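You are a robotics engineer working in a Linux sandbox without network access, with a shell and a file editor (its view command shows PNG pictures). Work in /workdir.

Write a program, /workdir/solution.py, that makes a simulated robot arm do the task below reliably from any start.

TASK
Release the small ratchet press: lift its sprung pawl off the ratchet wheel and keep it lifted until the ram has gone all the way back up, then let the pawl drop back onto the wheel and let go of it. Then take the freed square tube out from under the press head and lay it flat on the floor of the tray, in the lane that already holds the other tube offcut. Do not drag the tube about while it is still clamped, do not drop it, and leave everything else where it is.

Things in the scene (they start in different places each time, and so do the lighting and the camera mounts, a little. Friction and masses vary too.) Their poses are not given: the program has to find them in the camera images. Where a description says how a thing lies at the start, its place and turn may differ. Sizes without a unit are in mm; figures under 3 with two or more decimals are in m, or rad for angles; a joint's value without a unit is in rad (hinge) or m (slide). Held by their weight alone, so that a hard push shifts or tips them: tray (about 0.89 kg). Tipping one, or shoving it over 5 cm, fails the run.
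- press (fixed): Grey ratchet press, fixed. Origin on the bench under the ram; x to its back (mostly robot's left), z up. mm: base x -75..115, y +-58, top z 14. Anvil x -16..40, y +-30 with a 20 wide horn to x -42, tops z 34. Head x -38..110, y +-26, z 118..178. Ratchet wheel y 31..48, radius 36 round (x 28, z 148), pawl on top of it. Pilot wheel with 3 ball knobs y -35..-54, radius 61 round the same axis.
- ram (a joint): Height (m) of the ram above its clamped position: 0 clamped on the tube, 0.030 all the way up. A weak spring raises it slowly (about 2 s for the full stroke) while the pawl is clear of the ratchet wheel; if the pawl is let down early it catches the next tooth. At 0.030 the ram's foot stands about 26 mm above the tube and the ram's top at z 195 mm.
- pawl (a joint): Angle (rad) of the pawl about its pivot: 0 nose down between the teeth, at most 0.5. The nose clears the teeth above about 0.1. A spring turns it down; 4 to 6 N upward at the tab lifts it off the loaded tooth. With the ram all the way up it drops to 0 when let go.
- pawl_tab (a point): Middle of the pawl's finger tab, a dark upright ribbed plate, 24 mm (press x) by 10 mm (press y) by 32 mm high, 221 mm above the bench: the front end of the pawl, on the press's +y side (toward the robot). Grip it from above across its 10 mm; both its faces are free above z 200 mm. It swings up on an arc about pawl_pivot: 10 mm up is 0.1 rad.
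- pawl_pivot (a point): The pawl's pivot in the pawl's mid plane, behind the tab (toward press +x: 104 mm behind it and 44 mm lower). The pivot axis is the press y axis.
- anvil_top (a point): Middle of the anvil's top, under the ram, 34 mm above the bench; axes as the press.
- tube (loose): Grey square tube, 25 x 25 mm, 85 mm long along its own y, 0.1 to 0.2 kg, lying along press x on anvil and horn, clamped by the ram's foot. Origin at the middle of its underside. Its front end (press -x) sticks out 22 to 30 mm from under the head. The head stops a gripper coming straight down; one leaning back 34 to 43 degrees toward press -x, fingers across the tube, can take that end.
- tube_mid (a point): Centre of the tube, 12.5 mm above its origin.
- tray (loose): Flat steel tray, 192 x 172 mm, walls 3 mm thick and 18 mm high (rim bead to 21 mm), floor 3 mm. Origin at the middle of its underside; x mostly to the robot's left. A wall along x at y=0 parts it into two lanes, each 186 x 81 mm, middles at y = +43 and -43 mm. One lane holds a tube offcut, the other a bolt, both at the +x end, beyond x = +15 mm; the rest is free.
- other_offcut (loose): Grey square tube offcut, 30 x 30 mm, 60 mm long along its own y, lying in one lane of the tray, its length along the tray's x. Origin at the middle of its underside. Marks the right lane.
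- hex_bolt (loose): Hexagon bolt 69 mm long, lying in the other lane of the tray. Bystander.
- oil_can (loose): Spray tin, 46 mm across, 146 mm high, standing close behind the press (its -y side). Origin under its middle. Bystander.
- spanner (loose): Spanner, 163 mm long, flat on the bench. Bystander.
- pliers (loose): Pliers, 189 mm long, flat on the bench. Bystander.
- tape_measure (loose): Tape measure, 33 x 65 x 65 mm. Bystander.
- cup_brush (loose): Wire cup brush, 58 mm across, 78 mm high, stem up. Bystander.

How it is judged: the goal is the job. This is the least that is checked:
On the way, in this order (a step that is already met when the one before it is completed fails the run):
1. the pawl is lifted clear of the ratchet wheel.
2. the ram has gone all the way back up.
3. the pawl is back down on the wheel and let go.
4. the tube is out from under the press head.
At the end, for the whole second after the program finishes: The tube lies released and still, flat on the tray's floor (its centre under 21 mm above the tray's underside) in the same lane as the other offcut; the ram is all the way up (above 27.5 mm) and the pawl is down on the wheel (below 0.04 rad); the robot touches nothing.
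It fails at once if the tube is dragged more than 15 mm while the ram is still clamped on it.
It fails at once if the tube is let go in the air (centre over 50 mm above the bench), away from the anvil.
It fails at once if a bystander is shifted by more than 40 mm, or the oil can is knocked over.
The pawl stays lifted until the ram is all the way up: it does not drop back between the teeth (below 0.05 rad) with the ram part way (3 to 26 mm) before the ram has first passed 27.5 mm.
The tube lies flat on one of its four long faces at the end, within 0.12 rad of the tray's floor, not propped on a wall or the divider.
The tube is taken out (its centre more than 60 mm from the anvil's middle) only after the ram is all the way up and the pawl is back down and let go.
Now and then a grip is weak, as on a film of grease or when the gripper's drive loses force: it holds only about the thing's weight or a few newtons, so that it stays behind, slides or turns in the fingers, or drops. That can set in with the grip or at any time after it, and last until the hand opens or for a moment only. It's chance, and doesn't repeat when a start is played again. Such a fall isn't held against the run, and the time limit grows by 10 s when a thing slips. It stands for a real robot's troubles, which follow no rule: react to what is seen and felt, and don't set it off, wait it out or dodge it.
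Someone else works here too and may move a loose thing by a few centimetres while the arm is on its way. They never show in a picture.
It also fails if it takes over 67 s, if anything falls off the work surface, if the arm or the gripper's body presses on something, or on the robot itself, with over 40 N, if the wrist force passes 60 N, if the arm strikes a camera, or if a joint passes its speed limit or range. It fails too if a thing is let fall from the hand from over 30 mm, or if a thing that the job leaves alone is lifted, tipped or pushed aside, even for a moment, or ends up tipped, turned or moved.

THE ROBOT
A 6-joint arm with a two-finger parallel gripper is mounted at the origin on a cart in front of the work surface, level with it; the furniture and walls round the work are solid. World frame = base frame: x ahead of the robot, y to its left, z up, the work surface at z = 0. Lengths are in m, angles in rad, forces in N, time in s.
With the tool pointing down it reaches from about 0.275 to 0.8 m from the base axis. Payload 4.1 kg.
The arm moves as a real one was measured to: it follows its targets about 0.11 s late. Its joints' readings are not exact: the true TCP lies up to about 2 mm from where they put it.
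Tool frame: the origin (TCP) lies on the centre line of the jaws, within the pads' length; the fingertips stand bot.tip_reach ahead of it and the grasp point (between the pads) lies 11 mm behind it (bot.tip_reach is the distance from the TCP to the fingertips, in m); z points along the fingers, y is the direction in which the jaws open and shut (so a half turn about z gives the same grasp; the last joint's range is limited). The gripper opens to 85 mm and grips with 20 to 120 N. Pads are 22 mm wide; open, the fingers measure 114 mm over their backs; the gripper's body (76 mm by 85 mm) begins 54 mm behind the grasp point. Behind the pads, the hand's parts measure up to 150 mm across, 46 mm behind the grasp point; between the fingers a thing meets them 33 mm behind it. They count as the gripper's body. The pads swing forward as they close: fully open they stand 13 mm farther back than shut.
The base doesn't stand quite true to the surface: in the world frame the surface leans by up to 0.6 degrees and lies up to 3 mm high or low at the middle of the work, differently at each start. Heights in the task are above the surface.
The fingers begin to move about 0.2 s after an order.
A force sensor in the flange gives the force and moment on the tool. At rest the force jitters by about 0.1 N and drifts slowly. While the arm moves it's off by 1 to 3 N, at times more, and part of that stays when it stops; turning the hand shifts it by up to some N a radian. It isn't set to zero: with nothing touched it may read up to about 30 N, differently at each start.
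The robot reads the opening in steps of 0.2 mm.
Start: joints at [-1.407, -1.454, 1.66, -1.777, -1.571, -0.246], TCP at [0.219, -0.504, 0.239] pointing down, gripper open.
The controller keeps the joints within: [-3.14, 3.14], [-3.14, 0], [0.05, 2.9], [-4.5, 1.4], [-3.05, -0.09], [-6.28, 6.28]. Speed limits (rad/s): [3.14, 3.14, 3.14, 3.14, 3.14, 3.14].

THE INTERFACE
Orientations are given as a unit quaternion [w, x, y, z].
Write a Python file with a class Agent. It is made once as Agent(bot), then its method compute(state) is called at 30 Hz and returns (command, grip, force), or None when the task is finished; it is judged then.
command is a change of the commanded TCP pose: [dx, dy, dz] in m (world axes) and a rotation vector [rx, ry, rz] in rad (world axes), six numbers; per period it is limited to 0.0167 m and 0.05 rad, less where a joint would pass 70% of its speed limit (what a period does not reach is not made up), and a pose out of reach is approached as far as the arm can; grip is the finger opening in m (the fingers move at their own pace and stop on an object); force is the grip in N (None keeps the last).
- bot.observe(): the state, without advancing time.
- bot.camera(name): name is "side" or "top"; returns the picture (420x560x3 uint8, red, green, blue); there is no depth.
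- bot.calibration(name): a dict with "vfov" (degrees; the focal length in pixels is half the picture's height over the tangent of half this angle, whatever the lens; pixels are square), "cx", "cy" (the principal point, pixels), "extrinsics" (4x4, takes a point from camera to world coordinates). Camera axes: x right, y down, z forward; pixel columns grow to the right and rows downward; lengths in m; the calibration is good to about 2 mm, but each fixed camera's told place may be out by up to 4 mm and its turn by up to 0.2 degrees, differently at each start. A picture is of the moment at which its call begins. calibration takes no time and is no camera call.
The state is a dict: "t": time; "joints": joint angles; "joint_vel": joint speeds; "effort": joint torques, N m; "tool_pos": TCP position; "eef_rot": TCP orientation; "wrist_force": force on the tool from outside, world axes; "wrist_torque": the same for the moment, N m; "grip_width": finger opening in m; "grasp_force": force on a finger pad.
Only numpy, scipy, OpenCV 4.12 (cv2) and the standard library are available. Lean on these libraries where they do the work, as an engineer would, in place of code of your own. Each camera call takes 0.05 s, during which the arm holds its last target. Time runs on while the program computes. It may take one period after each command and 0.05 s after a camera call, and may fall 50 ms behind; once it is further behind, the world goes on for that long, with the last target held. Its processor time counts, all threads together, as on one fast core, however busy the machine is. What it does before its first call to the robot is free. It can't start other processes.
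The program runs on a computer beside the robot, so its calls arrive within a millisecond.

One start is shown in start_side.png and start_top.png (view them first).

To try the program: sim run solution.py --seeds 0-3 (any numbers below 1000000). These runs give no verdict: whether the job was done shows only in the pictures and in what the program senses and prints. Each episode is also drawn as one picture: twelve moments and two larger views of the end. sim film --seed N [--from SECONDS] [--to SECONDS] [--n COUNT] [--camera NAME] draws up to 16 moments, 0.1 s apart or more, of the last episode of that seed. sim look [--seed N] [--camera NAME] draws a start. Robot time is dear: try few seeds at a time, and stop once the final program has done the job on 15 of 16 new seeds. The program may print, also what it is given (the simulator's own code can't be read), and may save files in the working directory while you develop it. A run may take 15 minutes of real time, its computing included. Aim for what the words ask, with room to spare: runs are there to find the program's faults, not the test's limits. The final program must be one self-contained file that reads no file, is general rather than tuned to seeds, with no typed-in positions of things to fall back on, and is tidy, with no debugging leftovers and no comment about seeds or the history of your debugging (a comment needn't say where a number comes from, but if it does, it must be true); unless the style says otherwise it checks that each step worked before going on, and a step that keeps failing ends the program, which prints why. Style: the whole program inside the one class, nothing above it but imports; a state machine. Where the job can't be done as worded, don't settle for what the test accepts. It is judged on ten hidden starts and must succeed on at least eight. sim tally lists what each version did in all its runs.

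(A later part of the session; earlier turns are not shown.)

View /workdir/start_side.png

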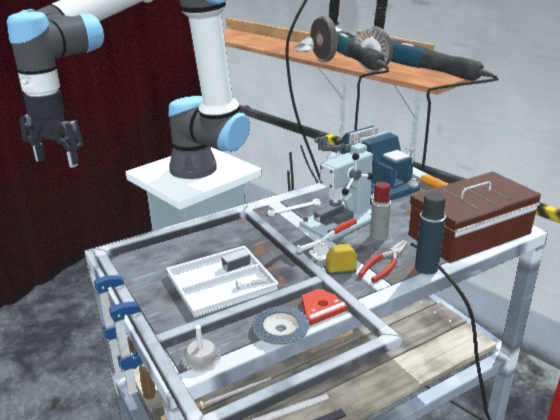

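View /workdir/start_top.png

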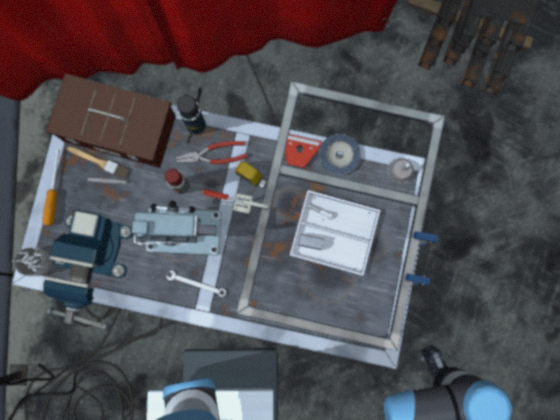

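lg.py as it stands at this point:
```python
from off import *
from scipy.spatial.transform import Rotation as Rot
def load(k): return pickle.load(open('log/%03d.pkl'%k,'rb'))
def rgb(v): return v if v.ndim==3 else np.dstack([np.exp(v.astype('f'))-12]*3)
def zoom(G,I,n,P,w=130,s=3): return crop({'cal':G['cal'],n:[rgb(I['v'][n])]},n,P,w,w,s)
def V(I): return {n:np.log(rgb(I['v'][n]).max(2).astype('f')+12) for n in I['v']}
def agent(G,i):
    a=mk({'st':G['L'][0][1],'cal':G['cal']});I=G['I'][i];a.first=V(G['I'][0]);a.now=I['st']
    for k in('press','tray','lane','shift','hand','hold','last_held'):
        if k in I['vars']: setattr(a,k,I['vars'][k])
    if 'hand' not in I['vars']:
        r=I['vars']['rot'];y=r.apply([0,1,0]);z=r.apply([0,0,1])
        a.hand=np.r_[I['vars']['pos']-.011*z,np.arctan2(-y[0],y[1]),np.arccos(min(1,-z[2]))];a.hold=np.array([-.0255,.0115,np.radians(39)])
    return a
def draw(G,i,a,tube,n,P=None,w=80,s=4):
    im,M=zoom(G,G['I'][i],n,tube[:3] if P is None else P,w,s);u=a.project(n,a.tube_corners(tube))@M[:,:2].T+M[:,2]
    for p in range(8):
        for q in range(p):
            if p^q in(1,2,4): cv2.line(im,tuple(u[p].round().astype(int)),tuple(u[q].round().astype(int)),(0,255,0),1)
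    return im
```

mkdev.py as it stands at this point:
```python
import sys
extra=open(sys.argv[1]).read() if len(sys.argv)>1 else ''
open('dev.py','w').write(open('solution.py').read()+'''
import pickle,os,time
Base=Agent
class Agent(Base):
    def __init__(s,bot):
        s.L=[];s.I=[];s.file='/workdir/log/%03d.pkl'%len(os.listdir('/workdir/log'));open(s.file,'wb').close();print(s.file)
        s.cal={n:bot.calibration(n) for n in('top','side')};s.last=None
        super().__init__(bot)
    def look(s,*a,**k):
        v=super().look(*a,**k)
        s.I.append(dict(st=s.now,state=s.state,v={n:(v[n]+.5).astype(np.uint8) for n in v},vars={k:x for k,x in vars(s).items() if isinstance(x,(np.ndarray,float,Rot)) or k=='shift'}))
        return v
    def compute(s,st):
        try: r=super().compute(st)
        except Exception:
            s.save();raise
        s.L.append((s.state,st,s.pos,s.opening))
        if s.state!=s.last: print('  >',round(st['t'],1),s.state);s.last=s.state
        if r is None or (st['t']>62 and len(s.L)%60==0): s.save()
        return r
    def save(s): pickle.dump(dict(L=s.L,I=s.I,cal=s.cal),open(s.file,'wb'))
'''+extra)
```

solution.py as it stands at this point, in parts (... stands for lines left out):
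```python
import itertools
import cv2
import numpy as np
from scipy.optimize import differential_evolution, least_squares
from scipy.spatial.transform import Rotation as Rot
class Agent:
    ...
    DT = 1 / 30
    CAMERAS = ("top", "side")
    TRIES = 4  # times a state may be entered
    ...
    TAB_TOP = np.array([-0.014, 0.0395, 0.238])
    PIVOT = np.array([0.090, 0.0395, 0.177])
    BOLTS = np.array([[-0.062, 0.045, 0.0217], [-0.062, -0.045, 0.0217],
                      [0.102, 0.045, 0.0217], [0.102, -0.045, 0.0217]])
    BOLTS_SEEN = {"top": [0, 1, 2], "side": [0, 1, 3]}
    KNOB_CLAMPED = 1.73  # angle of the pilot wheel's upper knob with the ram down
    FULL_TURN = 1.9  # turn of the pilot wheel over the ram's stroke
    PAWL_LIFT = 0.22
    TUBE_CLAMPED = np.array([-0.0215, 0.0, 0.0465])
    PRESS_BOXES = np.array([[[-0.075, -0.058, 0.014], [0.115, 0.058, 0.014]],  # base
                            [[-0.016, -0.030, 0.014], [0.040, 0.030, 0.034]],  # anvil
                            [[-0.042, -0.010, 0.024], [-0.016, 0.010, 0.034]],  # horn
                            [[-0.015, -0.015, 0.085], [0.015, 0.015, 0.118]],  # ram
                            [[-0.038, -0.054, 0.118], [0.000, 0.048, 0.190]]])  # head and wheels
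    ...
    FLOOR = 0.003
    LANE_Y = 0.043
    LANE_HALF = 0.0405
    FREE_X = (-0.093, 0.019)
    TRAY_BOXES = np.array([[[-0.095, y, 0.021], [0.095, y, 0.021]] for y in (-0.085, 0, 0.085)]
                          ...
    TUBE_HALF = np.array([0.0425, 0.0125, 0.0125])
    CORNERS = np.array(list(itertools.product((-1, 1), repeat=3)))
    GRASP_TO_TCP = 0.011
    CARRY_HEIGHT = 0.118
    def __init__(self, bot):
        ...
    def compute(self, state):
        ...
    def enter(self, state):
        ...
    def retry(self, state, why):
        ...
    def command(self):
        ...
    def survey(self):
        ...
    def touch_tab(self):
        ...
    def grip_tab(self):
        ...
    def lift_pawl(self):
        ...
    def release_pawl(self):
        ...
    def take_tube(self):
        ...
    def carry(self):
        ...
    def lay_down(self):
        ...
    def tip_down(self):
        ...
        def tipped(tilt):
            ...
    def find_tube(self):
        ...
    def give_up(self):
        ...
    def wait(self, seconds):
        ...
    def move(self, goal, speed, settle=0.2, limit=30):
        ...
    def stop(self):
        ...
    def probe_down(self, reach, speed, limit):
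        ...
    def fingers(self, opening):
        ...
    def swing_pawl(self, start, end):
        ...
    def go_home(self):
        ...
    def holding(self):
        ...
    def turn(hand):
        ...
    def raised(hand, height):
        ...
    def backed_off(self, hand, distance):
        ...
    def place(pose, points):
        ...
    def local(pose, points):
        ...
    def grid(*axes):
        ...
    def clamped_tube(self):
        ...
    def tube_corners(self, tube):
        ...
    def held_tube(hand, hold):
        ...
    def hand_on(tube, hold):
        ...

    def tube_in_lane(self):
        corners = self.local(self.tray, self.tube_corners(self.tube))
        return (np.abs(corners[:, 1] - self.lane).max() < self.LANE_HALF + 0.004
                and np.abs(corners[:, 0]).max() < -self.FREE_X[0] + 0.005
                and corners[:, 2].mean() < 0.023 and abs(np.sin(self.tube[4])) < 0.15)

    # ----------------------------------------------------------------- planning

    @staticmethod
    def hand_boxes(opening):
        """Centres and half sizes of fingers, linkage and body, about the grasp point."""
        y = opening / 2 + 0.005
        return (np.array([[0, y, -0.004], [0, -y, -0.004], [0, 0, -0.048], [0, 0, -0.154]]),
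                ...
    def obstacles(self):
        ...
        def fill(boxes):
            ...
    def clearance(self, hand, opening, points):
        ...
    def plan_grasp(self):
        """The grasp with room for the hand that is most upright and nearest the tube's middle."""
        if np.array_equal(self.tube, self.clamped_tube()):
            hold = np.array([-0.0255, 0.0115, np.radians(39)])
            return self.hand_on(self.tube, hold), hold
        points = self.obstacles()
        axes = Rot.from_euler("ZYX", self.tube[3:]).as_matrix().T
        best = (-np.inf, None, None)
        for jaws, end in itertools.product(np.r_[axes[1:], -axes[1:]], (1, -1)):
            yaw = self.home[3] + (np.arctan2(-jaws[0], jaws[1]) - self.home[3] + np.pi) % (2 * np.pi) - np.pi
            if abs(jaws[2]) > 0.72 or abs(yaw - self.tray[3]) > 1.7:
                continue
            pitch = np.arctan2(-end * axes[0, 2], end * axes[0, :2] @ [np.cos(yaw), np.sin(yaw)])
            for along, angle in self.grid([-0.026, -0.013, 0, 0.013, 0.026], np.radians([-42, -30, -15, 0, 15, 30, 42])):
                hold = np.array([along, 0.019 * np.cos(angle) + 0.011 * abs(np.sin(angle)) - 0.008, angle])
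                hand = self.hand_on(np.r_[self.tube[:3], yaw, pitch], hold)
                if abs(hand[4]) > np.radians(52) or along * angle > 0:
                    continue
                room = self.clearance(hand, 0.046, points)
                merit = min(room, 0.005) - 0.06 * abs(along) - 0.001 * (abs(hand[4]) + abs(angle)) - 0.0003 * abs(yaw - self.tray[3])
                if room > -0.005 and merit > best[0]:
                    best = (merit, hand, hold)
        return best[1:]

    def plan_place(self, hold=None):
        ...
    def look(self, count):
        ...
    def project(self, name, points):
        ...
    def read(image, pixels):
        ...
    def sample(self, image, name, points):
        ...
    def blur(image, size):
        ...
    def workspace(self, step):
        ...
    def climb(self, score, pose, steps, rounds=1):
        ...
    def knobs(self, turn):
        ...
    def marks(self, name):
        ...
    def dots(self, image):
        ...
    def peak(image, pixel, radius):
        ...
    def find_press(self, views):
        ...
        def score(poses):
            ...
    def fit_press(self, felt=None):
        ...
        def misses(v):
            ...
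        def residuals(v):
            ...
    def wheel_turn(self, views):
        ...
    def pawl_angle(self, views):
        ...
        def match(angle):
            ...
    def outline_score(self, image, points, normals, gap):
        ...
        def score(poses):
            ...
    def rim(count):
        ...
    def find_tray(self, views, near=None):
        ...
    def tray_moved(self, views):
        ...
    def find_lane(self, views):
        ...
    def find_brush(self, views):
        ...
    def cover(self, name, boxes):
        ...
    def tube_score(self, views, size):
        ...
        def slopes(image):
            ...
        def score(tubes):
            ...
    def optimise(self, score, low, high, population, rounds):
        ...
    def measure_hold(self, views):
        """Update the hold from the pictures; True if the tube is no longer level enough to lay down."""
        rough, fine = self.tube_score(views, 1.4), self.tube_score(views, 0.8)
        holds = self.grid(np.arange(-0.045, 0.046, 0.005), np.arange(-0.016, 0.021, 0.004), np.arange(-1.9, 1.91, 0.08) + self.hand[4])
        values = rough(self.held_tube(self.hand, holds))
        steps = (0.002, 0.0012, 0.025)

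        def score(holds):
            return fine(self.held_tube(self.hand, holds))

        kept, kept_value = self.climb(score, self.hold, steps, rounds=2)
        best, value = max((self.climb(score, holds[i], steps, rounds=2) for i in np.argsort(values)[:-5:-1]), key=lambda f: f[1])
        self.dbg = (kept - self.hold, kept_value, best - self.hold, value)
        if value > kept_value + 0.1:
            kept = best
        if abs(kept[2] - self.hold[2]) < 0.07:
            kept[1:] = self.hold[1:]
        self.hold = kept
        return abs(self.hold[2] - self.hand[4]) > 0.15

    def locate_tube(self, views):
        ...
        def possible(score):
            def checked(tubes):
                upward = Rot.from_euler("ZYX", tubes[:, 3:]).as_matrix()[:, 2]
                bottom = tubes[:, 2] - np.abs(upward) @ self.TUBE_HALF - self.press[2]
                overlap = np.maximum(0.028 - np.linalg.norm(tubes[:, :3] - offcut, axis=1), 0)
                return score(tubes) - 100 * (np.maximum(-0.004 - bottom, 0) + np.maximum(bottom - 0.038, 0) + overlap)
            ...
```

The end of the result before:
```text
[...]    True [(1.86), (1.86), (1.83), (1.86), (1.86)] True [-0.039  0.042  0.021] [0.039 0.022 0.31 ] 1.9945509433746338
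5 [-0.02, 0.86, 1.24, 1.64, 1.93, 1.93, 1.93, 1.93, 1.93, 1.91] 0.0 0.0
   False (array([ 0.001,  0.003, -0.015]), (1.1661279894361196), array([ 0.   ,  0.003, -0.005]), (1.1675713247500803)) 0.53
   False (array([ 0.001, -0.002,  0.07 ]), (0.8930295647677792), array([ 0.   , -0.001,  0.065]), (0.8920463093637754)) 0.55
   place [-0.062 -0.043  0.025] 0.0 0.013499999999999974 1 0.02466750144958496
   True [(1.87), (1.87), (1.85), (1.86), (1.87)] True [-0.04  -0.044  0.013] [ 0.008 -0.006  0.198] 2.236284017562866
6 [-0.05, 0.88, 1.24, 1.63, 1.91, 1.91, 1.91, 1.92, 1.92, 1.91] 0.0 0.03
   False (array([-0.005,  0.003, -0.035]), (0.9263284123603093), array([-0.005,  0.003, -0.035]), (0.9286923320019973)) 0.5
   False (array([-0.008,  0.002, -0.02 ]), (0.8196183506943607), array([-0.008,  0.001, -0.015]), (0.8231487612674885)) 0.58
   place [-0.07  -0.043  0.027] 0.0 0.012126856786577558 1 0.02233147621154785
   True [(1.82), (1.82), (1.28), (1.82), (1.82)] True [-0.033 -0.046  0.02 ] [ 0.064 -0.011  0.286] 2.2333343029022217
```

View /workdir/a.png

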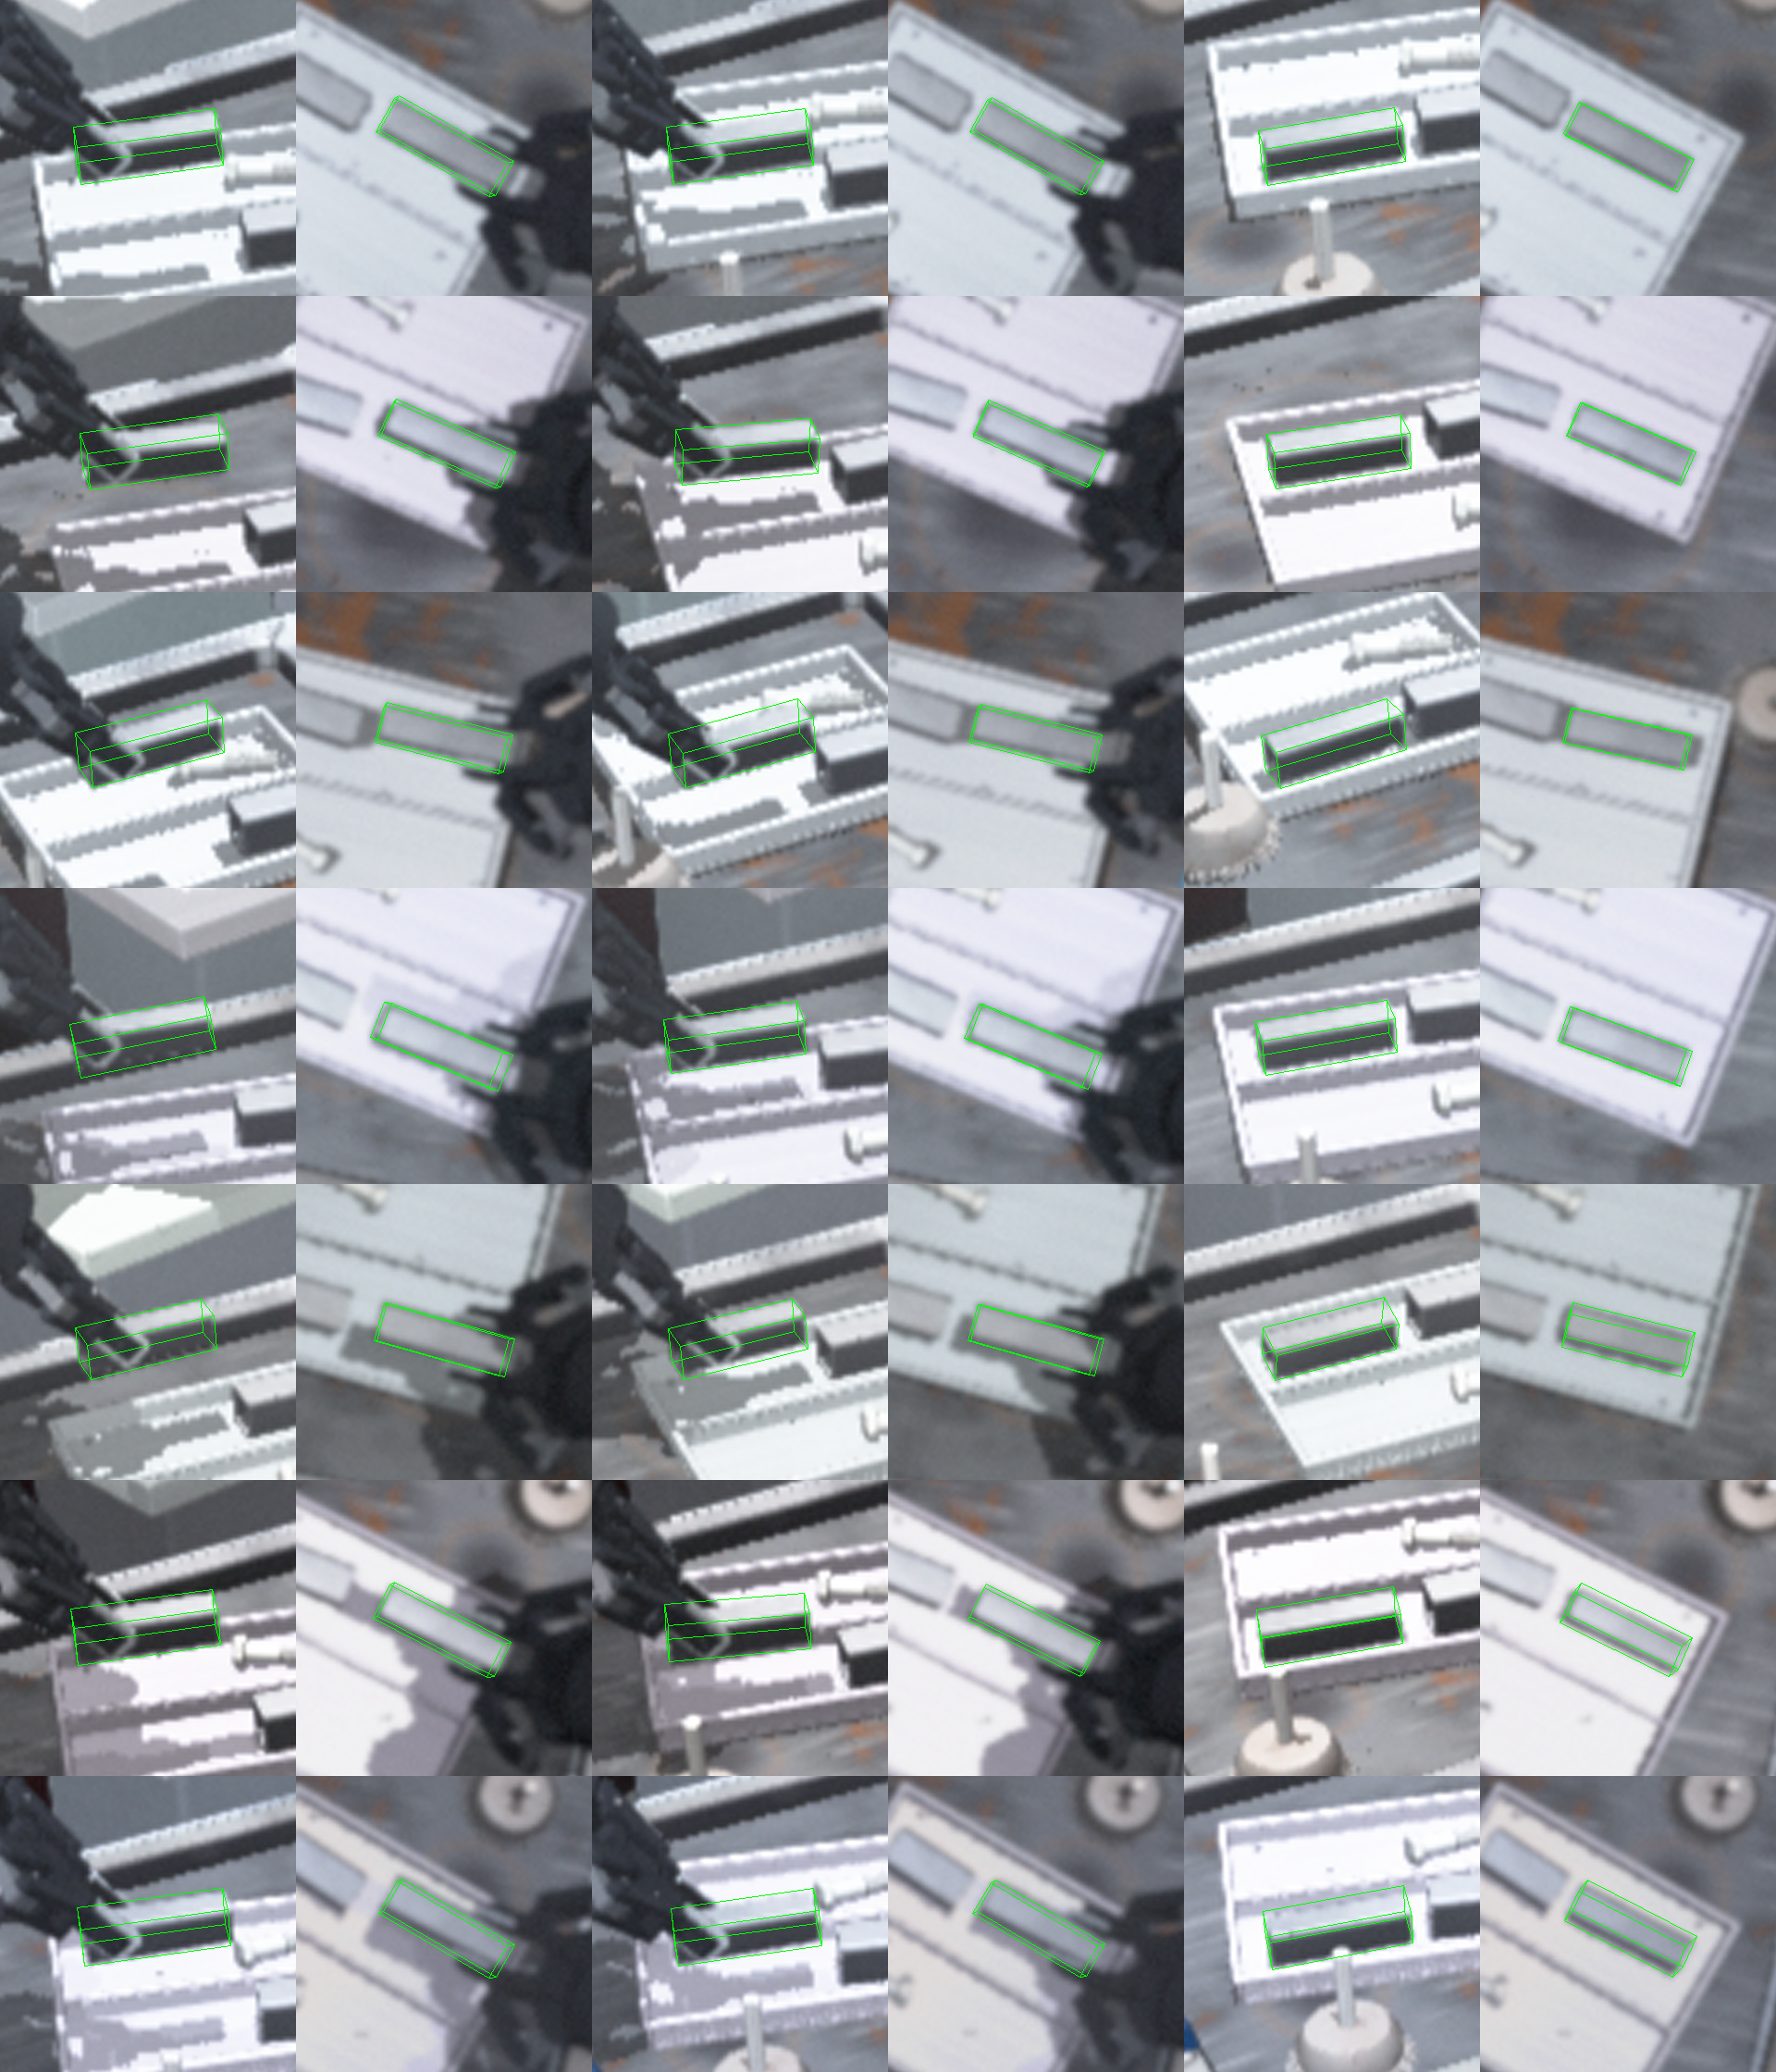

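```bash
cd /workdir; python3 - <<'E'
s=open('solution.py').read()
def rep(a,b):
    global s
    assert a in s,a
    s=s.replace(a,b)
rep("if abs(kept[2] - self.hold[2]) < 0.07:","if abs(kept[2] - self.hold[2]) < 0.14:")
rep("return abs(self.hold[2] - self.hand[4]) > 0.15","return abs(self.hold[2] - self.hand[4]) > 0.1")
rep("np.array([-0.0255, 0.0115, np.radians(39)])","np.array([-0.023, 0.0115, np.radians(40)])")
a=s.index("        corners = self.local(self.tray, self.tube_corners(self.tube))");b=s.index("    # ----------------------------------------------------------------- planning")
s=s[:a]+'''        ends = self.local(self.tray, self.tube_corners(self.tube)).reshape(2, 4, 3).mean(axis=1)
        return (np.abs(ends[:, 1] - self.lane).max() < self.LANE_HALF - 0.008 and np.abs(ends[:, 0]).max() < 0.098
                and ends[:, 2].mean() < 0.026 and np.ptp(ends[:, 2]) < 0.011 and abs(self.tube[5]) < 0.45)

'''+s[b:]
rep("return score(tubes) - 100 * (","return score(tubes) - 0.15 * np.abs(upward[:, 1]) - 100 * (")
open('solution.py','w').write(s)
s=open('mkdev.py').read()
s=s.replace("{n:(v[n]+.5).astype(np.uint8) for n in v}","{n:v[n].astype(np.float16) for n in v}")
s=s.replace("s.last=s.state\n","s.last=s.state\n        if hasattr(s,'dbg'): print('    dbg',np.round(np.hstack(s.dbg),3),'tube',None if s.tube is None else np.round(s.tube,3));del s.dbg\n")
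s=s.replace("Base=Agent","np.set_printoptions(suppress=True,linewidth=200)\nBase=Agent")
s=s.replace("if r is None or (st['t']>62 and len(s.L)%60==0): s.save()","if r is None or len(s.L)%SAVE==0: s.save()").replace("class Agent(Base):","SAVE=10**9\nclass Agent(Base):")
s=s.replace("s.file='/workdir/log/%03d.pkl'%len(os.listdir('/workdir/log'))","s.file='/workdir/log/%d.pkl'%(int(time.time()*1e3+os.getpid())%10**6)")
open('mkdev.py','w').write(s)
E
cat > inj.txt <<'E'
SAVE=150
Logged=Agent
class Agent(Logged):
    t0=None;done=False;w=.0245
    def compute(s,st):
        r=super().compute(st)
        if r is None or s.done: return r
        if s.t0 is None and s.holding() and TRIG(s,st): s.t0=st['t'];print('INJECT',round(s.t0,2),st['tool_pos'])
        if s.t0 is not None:
            if s.opening>0 or st['t']-s.t0>DUR or st['grip_width']<.02: s.done=True;return r
            if st['t']-s.t0>.35: s.w+=np.clip((st['grasp_force']-FORCE)*3e-6,-1e-5,3e-5)
            return r[0],s.w,r[2]
        return r
E
(cat inj.txt; echo "TRIG=lambda s,st:s.state=='take_tube' and st['grasp_force']>60 and len(s.I)>2 and s.I[-1]['state']=='take_tube';DUR=99;FORCE=2") > i1.txt
python3 mkdev.py; sim run dev.py --seeds 7-8;  python3 mkdev.py i1.txt; sim run dev.py --seeds 9-10
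```

```text
seed 7: stopped at 0.30 s: the program stopped with an error, or used up its computing time (0.3 s)
  peaks (forces smoothed over 0.04 s; joint_speed as a share of its limit): {'wrist_N': 0.01, 'joint_speed': 0.0}
  printed:
    Traceback (most recent call last):
      File "/workdir/dev.py", line 855, in compute
        s.L.append((s.state,st,s.pos,s.opening))
                               ^^^^^
    AttributeError: 'Agent' object has no attribute 'pos'
    /workdir/log/472164.pkl
seed 8: stopped at 0.30 s: the program stopped with an error, or used up its computing time (0.3 s)
  peaks (forces smoothed over 0.04 s; joint_speed as a share of its limit): {'wrist_N': 0.02, 'joint_speed': 0.0}
  printed:
    Traceback (most recent call last):
      File "/workdir/dev.py", line 855, in compute
        s.L.append((s.state,st,s.pos,s.opening))
                               ^^^^^
    AttributeError: 'Agent' object has no attribute 'pos'
    /workdir/log/472336.pkl
2 run
seed 9: stopped at 0.30 s: the program stopped with an error, or used up its computing time (0.3 s)
  peaks (forces smoothed over 0.04 s; joint_speed as a share of its limit): {'wrist_N': 0.02, 'joint_speed': 0.0}
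  printed:
    Traceback (most recent call last):
      File "/workdir/dev.py", line 866, in compute
        r=super().compute(st)
      File "/workdir/dev.py", line 855, in compute
        s.L.append((s.state,st,s.pos,s.opening))
                               ^^^^^
    AttributeError: 'Agent' object has no attribute 'pos'
    /workdir/log/485566.pkl
seed 10: stopped at 0.30 s: the program stopped with an error, or used up its computing time (0.3 s)
  peaks (forces smoothed over 0.04 s; joint_speed as a share of its limit): {'wrist_N': 0.02, 'joint_speed': 0.0}
  printed:
    Traceback (most recent call last):
      File "/workdir/dev.py", line 866, in compute
        r=super().compute(st)
      File "/workdir/dev.py", line 855, in compute
        s.L.append((s.state,st,s.pos,s.opening))
                               ^^^^^
    AttributeError: 'Agent' object has no attribute 'pos'
    /workdir/log/485471.pkl
2 run
```

```bash
cd /workdir; sed -i 's/st,s.pos,s.opening/st,s.hand,s.opening/' mkdev.py; python3 mkdev.py; sim run dev.py --seeds 7-7;  python3 mkdev.py i1.txt; sim run dev.py --seeds 9-10
```

```text
seed 7: ran (33.97 s, 2.57 s of it while the program computed)
  peaks (forces smoothed over 0.04 s; joint_speed as a share of its limit): {'wrist_N': 13.45, 'joint_speed': 0.49}
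  printed:
    /workdir/log/499822.pkl
      > 0.0 touch_tab
      > 5.4 grip_tab
      > 9.7 lift_pawl
      > 12.8 release_pawl
      > 15.9 take_tube
      > 21.4 carry
      > 23.4 lay_down
        dbg [-0.003 -0.     0.055  0.885 -0.003 -0.001  0.065  0.888] tube [0.567 0.034 0.049 1.2   0.    0.   ]
        dbg [ 0.     0.001  0.01   0.996 -0.     0.001  0.015  0.999] tube [0.567 0.034 0.049 1.2   0.    0.   ]
      > 27.8 find_tube
    Done: the tube lies in the offcut's lane.
      > 31.1 None
        dbg [1.9  1.9  1.9  1.64 1.9 ] tube [ 0.473 -0.359  0.017  1.232 -0.01   0.227]
seed 7 drawn, picture: /workdir/pics/film_36_7.png
1 run
seed 9: ran (52.34 s, 5.47 s of it while the program computed)
  peaks (forces smoothed over 0.04 s; joint_speed as a share of its limit): {'wrist_N': 37.85, 'joint_speed': 0.45}
  printed:
    /workdir/log/673323.pkl
      > 0.0 touch_tab
      > 5.9 grip_tab
      > 10.1 lift_pawl
      > 13.1 release_pawl
      > 16.2 take_tube
    INJECT 19.43 [0.58073927 0.00564602 0.04807464]
      > 21.7 carry
    23.8 s, carry: the tube has turned in the fingers.
      > 23.8 tip_down
        dbg [ 0.     0.002  0.    -0.112  0.062 -0.025  1.78   0.183] tube [0.58  0.022 0.045 1.6   0.    0.   ]
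      > 31.1 find_tube
    34.1 s, find_tube: the tube does not lie flat in the offcut's lane.
      > 34.1 take_tube
        dbg [0.94 0.71 0.81 0.94 0.94] tube [ 0.453 -0.249  0.014  3.231 -0.116  0.247]
    41.2 s, take_tube: the fingers have no firm grip on the tube.
      > 41.2 find_tube
    45.8 s, find_tube: the tube was not found.
        dbg [0.57 0.68 0.57 0.61 0.61] tube [ 0.453 -0.249  0.014  3.231 -0.116  0.247]
    47.7 s, find_tube: the tube was not found.
        dbg [0.6  0.68 0.67 0.61 0.63] tube [ 0.453 -0.249  0.014  3.231 -0.116  0.247]
    Giving up: the tube cannot be found.
      > 49.6 None
        dbg [0.63 0.67 0.61 0.6  0.63] tube [ 0.453 -0.249  0.014  3.231 -0.116  0.247]
seed 10: ran (41.17 s, 5.83 s of it while the program computed)
  peaks (forces smoothed over 0.04 s; joint_speed as a share of its limit): {'wrist_N': 24.17, 'joint_speed': 0.48}
  printed:
    /workdir/log/674098.pkl
      > 0.0 touch_tab
      > 5.7 grip_tab
      > 9.9 lift_pawl
      > 12.9 release_pawl
      > 16.0 take_tube
    INJECT 19.25 [0.57488416 0.00483679 0.05165987]
      > 21.5 carry
    23.2 s, carry: the tube has turned in the fingers.
      > 23.2 tip_down
        dbg [ 0.002 -0.     0.105  0.105  0.002 -0.012 -0.785  0.212] tube [0.58  0.02  0.048 1.243 0.    0.   ]
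      > 29.5 find_tube
    32.5 s, find_tube: the tube was not found.
        dbg [0.5  0.32 0.38 0.38 0.5 ] tube [0.58  0.02  0.048 1.243 0.    0.   ]
    34.3 s, find_tube: the tube was not found.
        dbg [0.38 0.33 0.38 0.43 0.43] tube [0.58  0.02  0.048 1.243 0.    0.   ]
    36.2 s, find_tube: the tube was not found.
        dbg [0.33 0.37 0.43 0.51 0.51] tube [0.58  0.02  0.048 1.243 0.    0.   ]
    Giving up: the tube cannot be found.
      > 38.2 None
        dbg [0.32 0.47 0.37 0.5  0.51] tube [0.58  0.02  0.048 1.243 0.    0.   ]
seed 9 drawn, picture: /workdir/pics/film_38_9.png
seed 10 drawn, picture: /workdir/pics/film_38_10.png
2 run
```

```bash
cd /workdir; cat > show.py <<'E'
from lg import *
import sys
ims=[]
for k in sys.argv[1:]:
    G=load(int(k));I=G['I']
    sel=[i for i in range(len(I)) if I[i]['state'] not in('survey','lift_pawl','release_pawl')][:6]
    for n in('side','top'):
        row=[]
        for i in sel:
            P=I[i]['st']['tool_pos'] if I[i]['state']!='find_tube' else I[i]['vars']['last_held']
            im=zoom(G,I[i],n,P,106,3)[0];cv2.putText(im,f"{i} {I[i]['state']} {I[i]['st']['t']:.1f}",(4,14),0,.5,(0,255,255));row.append(im)
        ims+=row+[row[0]*0]*(6-len(row))
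cv2.imwrite('a.png',grid(ims,6))
E
python3 show.py 673323 674098; python3 - <<'E'
from lg import *
for k in(673323,674098):
  G=load(k);L=[l for l in G['L'] if 18.5<l[1]['t']<31]
  for s,st,h,o in L[::8]: print(s,round(st['t'],2),h,st['wrist_force']-L[0][1]['wrist_force'],st['wrist_torque']-L[0][1]['wrist_torque'],round(st['grip_width']*1e3,1),round(st['grasp_force'],1))
E
```

View /workdir/a.png

```text
take_tube 18.53 [ 0.581 -0.003  0.058  1.6    0.698] [0. 0. 0.] [0. 0. 0.] 45.9 0.0
take_tube 18.8 [ 0.581 -0.001  0.056  1.6    0.698] [ 0.711  0.576 -0.152] [-0.007 -0.005  0.003] 45.9 0.0
take_tube 19.07 [ 0.581 -0.001  0.056  1.6    0.698] [ 0.447  0.281 -0.048] [0.011 0.01  0.01 ] 45.9 0.0
take_tube 19.33 [ 0.581 -0.001  0.056  1.6    0.698] [0.665 0.378 3.017] [0.659 0.103 0.013] 23.5 78.8
take_tube 19.8 [ 0.581 -0.001  0.064  1.6    0.698] [ 1.043  0.555 -2.613] [-0.351 -0.001  0.002] 23.5 78.5
take_tube 20.07 [ 0.581 -0.001  0.071  1.6    0.698] [ 0.932  0.394 -2.332] [-0.258  0.001 -0.002] 24.7 25.6
take_tube 20.53 [ 0.581 -0.006  0.071  1.6    0.698] [ 0.594  0.592 -2.746] [-0.277  0.012  0.001] 24.9 16.1
take_tube 20.8 [ 0.582 -0.034  0.071  1.6    0.698] [ 0.539  1.348 -2.585] [-0.278  0.002  0.001] 25.1 12.5
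take_tube 21.07 [ 0.582 -0.048  0.072  1.6    0.698] [ 1.776 -1.257 -2.196] [-0.687 -0.325 -0.344] 25.3 1.7
take_tube 21.33 [ 0.583 -0.063  0.093  1.6    0.698] [ 0.484 -0.116 -1.533] [-0.01   0.013  0.005] 25.5 0.0
take_tube 21.6 [ 0.583 -0.081  0.117  1.6    0.698] [ 0.387  0.258 -1.034] [0.004 0.008 0.001] 25.3 0.0
carry 21.97 [ 0.581 -0.092  0.118  1.599  0.698] [ 0.648  1.115 -0.044] [ 0.056 -0.    -0.013] 25.3 0.0
carry 22.23 [ 0.571 -0.134  0.118  1.593  0.698] [ 0.242  1.48  -0.971] [ 0.052 -0.009  0.001] 25.3 0.0
carry 22.5 [ 0.556 -0.2    0.118  1.583  0.698] [ 0.395  2.522 -0.896] [ 0.035  0.022 -0.009] 25.3 0.0
carry 22.77 [ 0.538 -0.276  0.118  1.571  0.698] [ 0.313  0.815 -0.798] [0.018 0.036 0.003] 25.1 0.0
carry 23.03 [ 0.522 -0.346  0.118  1.561  0.698] [ 0.151 -0.757 -0.757] [-0.024  0.053  0.001] 25.1 0.0
carry 23.3 [ 0.511 -0.395  0.118  1.553  0.698] [ 0.577 -0.59  -1.315] [-0.034  0.061  0.006] 25.1 0.0
carry 23.57 [ 0.507 -0.412  0.118  1.551  0.698] [ 0.41  -0.262  0.327] [-0.053  0.081  0.002] 24.9 0.0
tip_down 24.43 [ 0.507 -0.41   0.118  1.552  0.698] [ 0.177  0.144 -0.568] [ 0.009  0.064 -0.006] 24.9 0.0
tip_down 24.7 [ 0.508 -0.378  0.118  1.564  0.698] [ 0.131  0.472 -0.929] [-0.024  0.057 -0.009] 24.9 0.0
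tip_down 24.97 [ 0.509 -0.37   0.117  1.567  0.698] [-0.051  0.899 -0.262] [ 0.084  0.04  -0.005] 24.9 0.0
tip_down 25.23 [ 0.509 -0.37   0.109  1.567  0.698] [ 0.682  0.389 -0.122] [ 0.015  0.045 -0.005] 24.7 0.0
tip_down 25.5 [ 0.509 -0.37   0.093  1.567  0.698] [0.36  0.389 0.679] [ 0.024  0.048 -0.005] 24.7 0.0
tip_down 25.77 [ 0.509 -0.37   0.073  1.567  0.698] [-0.457 -0.356 -0.059] [ 0.013  0.034 -0.001] 24.7 0.0
tip_down 26.03 [ 0.509 -0.37   0.052  1.567  0.698] [ 0.541  1.103 -0.109] [0.005 0.053 0.   ] 24.7 0.0
tip_down 26.3 [ 0.509 -0.37   0.033  1.567  0.698] [ 0.726  0.124 -0.49 ] [ 0.01   0.042 -0.011] 24.6 0.0
tip_down 26.57 [ 0.509 -0.37   0.02   1.567  0.698] [ 1.049  0.427 -0.466] [ 0.004  0.051 -0.006] 24.6 0.0
tip_down 26.83 [ 0.509 -0.37   0.023  1.567  0.698] [-2.233  1.87   9.671] [1.958 0.712 0.401] 24.6 4.9
tip_down 27.1 [ 0.509 -0.371  0.023  1.567  0.698] [-1.464  2.567  7.99 ] [1.798 0.493 0.241] 24.7 4.0
tip_down 27.37 [ 0.509 -0.371  0.022  1.567  0.698] [-2.449  5.199 16.643] [3.876 0.729 0.361] 24.7 8.2
tip_down 27.63 [ 0.509 -0.371  0.021  1.567  0.698] [-3.339  7.261 25.48 ] [5.727 1.033 0.541] 24.9 12.7
tip_down 27.9 [ 0.509 -0.371  0.021  1.567  0.698] [-2.825  7.184 25.21 ] [5.741 0.978 0.494] 25.1 12.8
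tip_down 28.17 [ 0.509 -0.371  0.021  1.567  0.698] [-2.018  5.849 25.789] [5.461 0.826 0.373] 25.3 12.9
tip_down 28.43 [ 0.509 -0.37   0.021  1.567  0.698] [-1.082  1.671 25.837] [4.558 0.628 0.236] 25.5 12.9
tip_down 28.7 [ 0.509 -0.369  0.021  1.567  0.698] [ 0.004 -4.769 25.428] [3.22  0.366 0.085] 25.8 12.9
tip_down 28.97 [ 0.509 -0.367  0.021  1.567  0.698] [ 0.948 -7.472 25.52 ] [2.819 0.243 0.055] 26.0 13.3
tip_down 29.23 [ 0.509 -0.365  0.021  1.567  0.698] [ 1.493 -7.538 26.614] [2.879 0.137 0.021] 26.2 13.5
tip_down 29.5 [ 0.509 -0.363  0.021  1.567  0.698] [ 1.181 -7.558 26.531] [2.894 0.116 0.029] 26.5 13.5
tip_down 29.77 [ 0.509 -0.361  0.021  1.567  0.698] [ 1.31  -7.567 26.444] [2.839 0.109 0.028] 26.7 13.3
tip_down 30.03 [ 0.509 -0.358  0.021  1.567  0.698] [ 1.768 -7.159 26.136] [2.864 0.153 0.068] 27.1 13.4
tip_down 30.3 [ 0.509 -0.355  0.021  1.567  0.698] [ 2.161 -7.455 26.653] [2.873 0.16  0.062] 27.2 13.4
tip_down 30.57 [ 0.509 -0.352  0.021  1.567  0.698] [ 1.262 -7.856 26.259] [2.892 0.185 0.068] 27.4 13.5
tip_down 30.83 [ 0.509 -0.349  0.021  1.567  0.698] [ 2.028 -7.578 26.766] [2.862 0.161 0.04 ] 27.8 13.5
take_tube 18.52 [ 0.572 -0.002  0.06   1.243  0.698] [0. 0. 0.] [0. 0. 0.] 45.9 0.0
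take_tube 18.78 [ 0.572 -0.002  0.06   1.243  0.698] [-0.719  0.288  0.13 ] [ 0.007 -0.009  0.004] 45.9 0.0
take_tube 19.05 [ 0.572 -0.002  0.06   1.243  0.698] [-0.215  0.335  0.441] [ 0.023 -0.047 -0.017] 32.8 0.0
take_tube 19.52 [ 0.572 -0.002  0.062  1.243  0.698] [0.449 0.682 2.823] [ 0.504 -0.275 -0.122] 23.5 78.7
take_tube 19.78 [ 0.572 -0.002  0.074  1.243  0.698] [-0.648  1.132 -1.476] [-0.333  0.1   -0.009] 24.6 25.5
take_tube 20.05 [ 0.572 -0.002  0.075  1.243  0.698] [-0.257  0.182 -1.901] [-0.323  0.106  0.004] 24.7 19.2
take_tube 20.52 [ 0.566 -0.022  0.075  1.243  0.698] [ 1.328  1.215 -1.315] [-0.286  0.106 -0.019] 24.9 12.7
take_tube 20.78 [ 0.558 -0.044  0.075  1.243  0.698] [ 1.056 -0.43  -0.902] [-0.049  0.023 -0.012] 25.1 0.0
take_tube 21.05 [ 0.555 -0.054  0.086  1.243  0.698] [ 0.723  1.839 -0.191] [-0.015  0.018 -0.004] 25.1 0.0
take_tube 21.32 [ 0.548 -0.075  0.113  1.243  0.698] [0.15  0.366 1.77 ] [-0.022 -0.003 -0.018] 25.1 0.0
carry 21.68 [ 0.544 -0.084  0.118  1.248  0.698] [-0.183  1.812  0.492] [ 0.037  0.009 -0.006] 25.1 0.0
carry 21.95 [ 0.531 -0.124  0.118  1.29   0.698] [ 0.846 -0.139  0.829] [ 0.05  -0.019 -0.006] 25.1 0.0
carry 22.22 [ 0.508 -0.192  0.118  1.361  0.698] [-0.091  1.069  0.011] [-0.021 -0.07  -0.022] 24.9 0.0
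carry 22.48 [ 0.483 -0.265  0.118  1.438  0.698] [ 0.9   -0.472 -0.117] [-0.091 -0.142 -0.017] 24.9 0.0
carry 22.75 [ 0.463 -0.321  0.118  1.497  0.698] [ 1.305 -0.122  1.233] [-0.158 -0.202 -0.017] 24.9 0.0
carry 23.02 [ 0.456 -0.342  0.118  1.519  0.698] [-0.131  0.281  0.546] [-0.209 -0.219 -0.019] 24.9 0.0
tip_down 24.02 [ 0.457 -0.34   0.118  1.514  0.698] [-0.164  0.24   0.018] [-0.137 -0.265 -0.019] 24.7 0.0
tip_down 24.28 [ 0.459 -0.337  0.116  1.505  0.698] [ 0.626 -0.216  0.778] [-0.084 -0.227 -0.014] 24.7 0.0
tip_down 24.55 [ 0.459 -0.337  0.105  1.505  0.698] [-0.498  0.011  0.482] [-0.109 -0.254 -0.016] 24.7 0.0
tip_down 24.82 [ 0.459 -0.337  0.086  1.505  0.698] [ 0.044 -0.064  1.027] [-0.113 -0.221 -0.024] 24.7 0.0
tip_down 25.08 [ 0.459 -0.337  0.066  1.505  0.698] [-0.255  0.492 -0.231] [-0.123 -0.246 -0.026] 24.6 0.0
tip_down 25.35 [ 0.459 -0.337  0.048  1.505  0.698] [-0.788  0.281 -0.317] [-0.126 -0.244 -0.016] 24.6 0.0
tip_down 25.62 [ 0.459 -0.337  0.038  1.505  0.698] [0.456 0.109 0.61 ] [-0.121 -0.221 -0.017] 24.6 0.0
tip_down 25.88 [ 0.459 -0.337  0.036  1.505  0.698] [-0.43   0.284  0.456] [-0.142 -0.24  -0.019] 24.4 0.0
tip_down 26.15 [ 0.459 -0.337  0.035  1.505  0.698] [-0.245  0.405  0.678] [-0.117 -0.253 -0.028] 24.4 0.0
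tip_down 26.42 [ 0.459 -0.337  0.032  1.505  0.698] [-0.246  0.305  0.707] [-0.127 -0.23  -0.018] 24.4 0.0
tip_down 26.68 [ 0.459 -0.337  0.029  1.505  0.698] [0.03  0.29  0.505] [-0.127 -0.247 -0.019] 24.4 0.0
tip_down 26.95 [ 0.459 -0.337  0.026  1.505  0.698] [-0.434  0.024  0.214] [-0.122 -0.246 -0.02 ] 24.2 0.0
tip_down 27.22 [ 0.46  -0.336  0.025  1.505  0.698] [-0.819 -0.647  3.188] [ 0.143 -0.12   0.065] 24.2 1.3
tip_down 27.48 [ 0.46  -0.336  0.024  1.505  0.698] [-2.838 -2.038 11.883] [1.278 0.343 0.406] 24.2 5.7
tip_down 27.75 [ 0.46  -0.336  0.023  1.505  0.698] [-5.103 -2.244 21.402] [2.88  0.781 0.802] 24.2 10.5
tip_down 28.02 [ 0.46  -0.336  0.023  1.505  0.698] [-4.977 -1.752 20.923] [2.827 0.728 0.763] 24.4 10.1
tip_down 28.28 [ 0.46  -0.337  0.023  1.505  0.698] [-4.21  -0.226 21.758] [3.304 0.657 0.699] 24.6 10.5
tip_down 28.55 [ 0.459 -0.337  0.023  1.505  0.698] [-3.517  3.111 22.492] [4.098 0.487 0.567] 24.7 10.9
tip_down 28.82 [ 0.459 -0.338  0.023  1.505  0.698] [-1.85   5.863 22.795] [4.739 0.086 0.288] 24.9 11.1
tip_down 29.08 [ 0.459 -0.339  0.023  1.505  0.698] [ 0.535  6.212 23.128] [ 4.986 -0.386 -0.081] 25.3 11.5
tip_down 29.35 [ 0.459 -0.34   0.023  1.505  0.698] [ 1.083  6.021 23.595] [ 5.064 -0.6   -0.223] 25.5 11.7
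find_tube 29.62 [ 0.459 -0.34   0.023  1.505  0.698] [ 1.806  5.751 23.438] [ 4.904 -0.743 -0.395] 25.6 11.4
find_tube 29.88 [ 0.459 -0.34   0.023  1.505  0.698] [-1.811  1.701 15.418] [ 2.621 -0.099  0.086] 38.4 13.1
find_tube 30.15 [ 0.459 -0.34   0.038  1.505  0.698] [ 0.401  0.22  -1.808] [-0.203 -0.239 -0.017] 38.6 0.0
find_tube 30.42 [ 0.459 -0.34   0.071  1.505  0.698] [-1.345  0.962 -1.302] [-0.099 -0.28  -0.022] 38.6 0.0
find_tube 30.68 [ 0.459 -0.34   0.094  1.505  0.698] [ 0.091  1.346 -0.829] [-0.22  -0.247 -0.026] 38.6 0.0
find_tube 30.95 [ 0.459 -0.34   0.144  1.505  0.698] [-0.267  0.788 -0.145] [-0.11  -0.249 -0.029] 38.6 0.0
```

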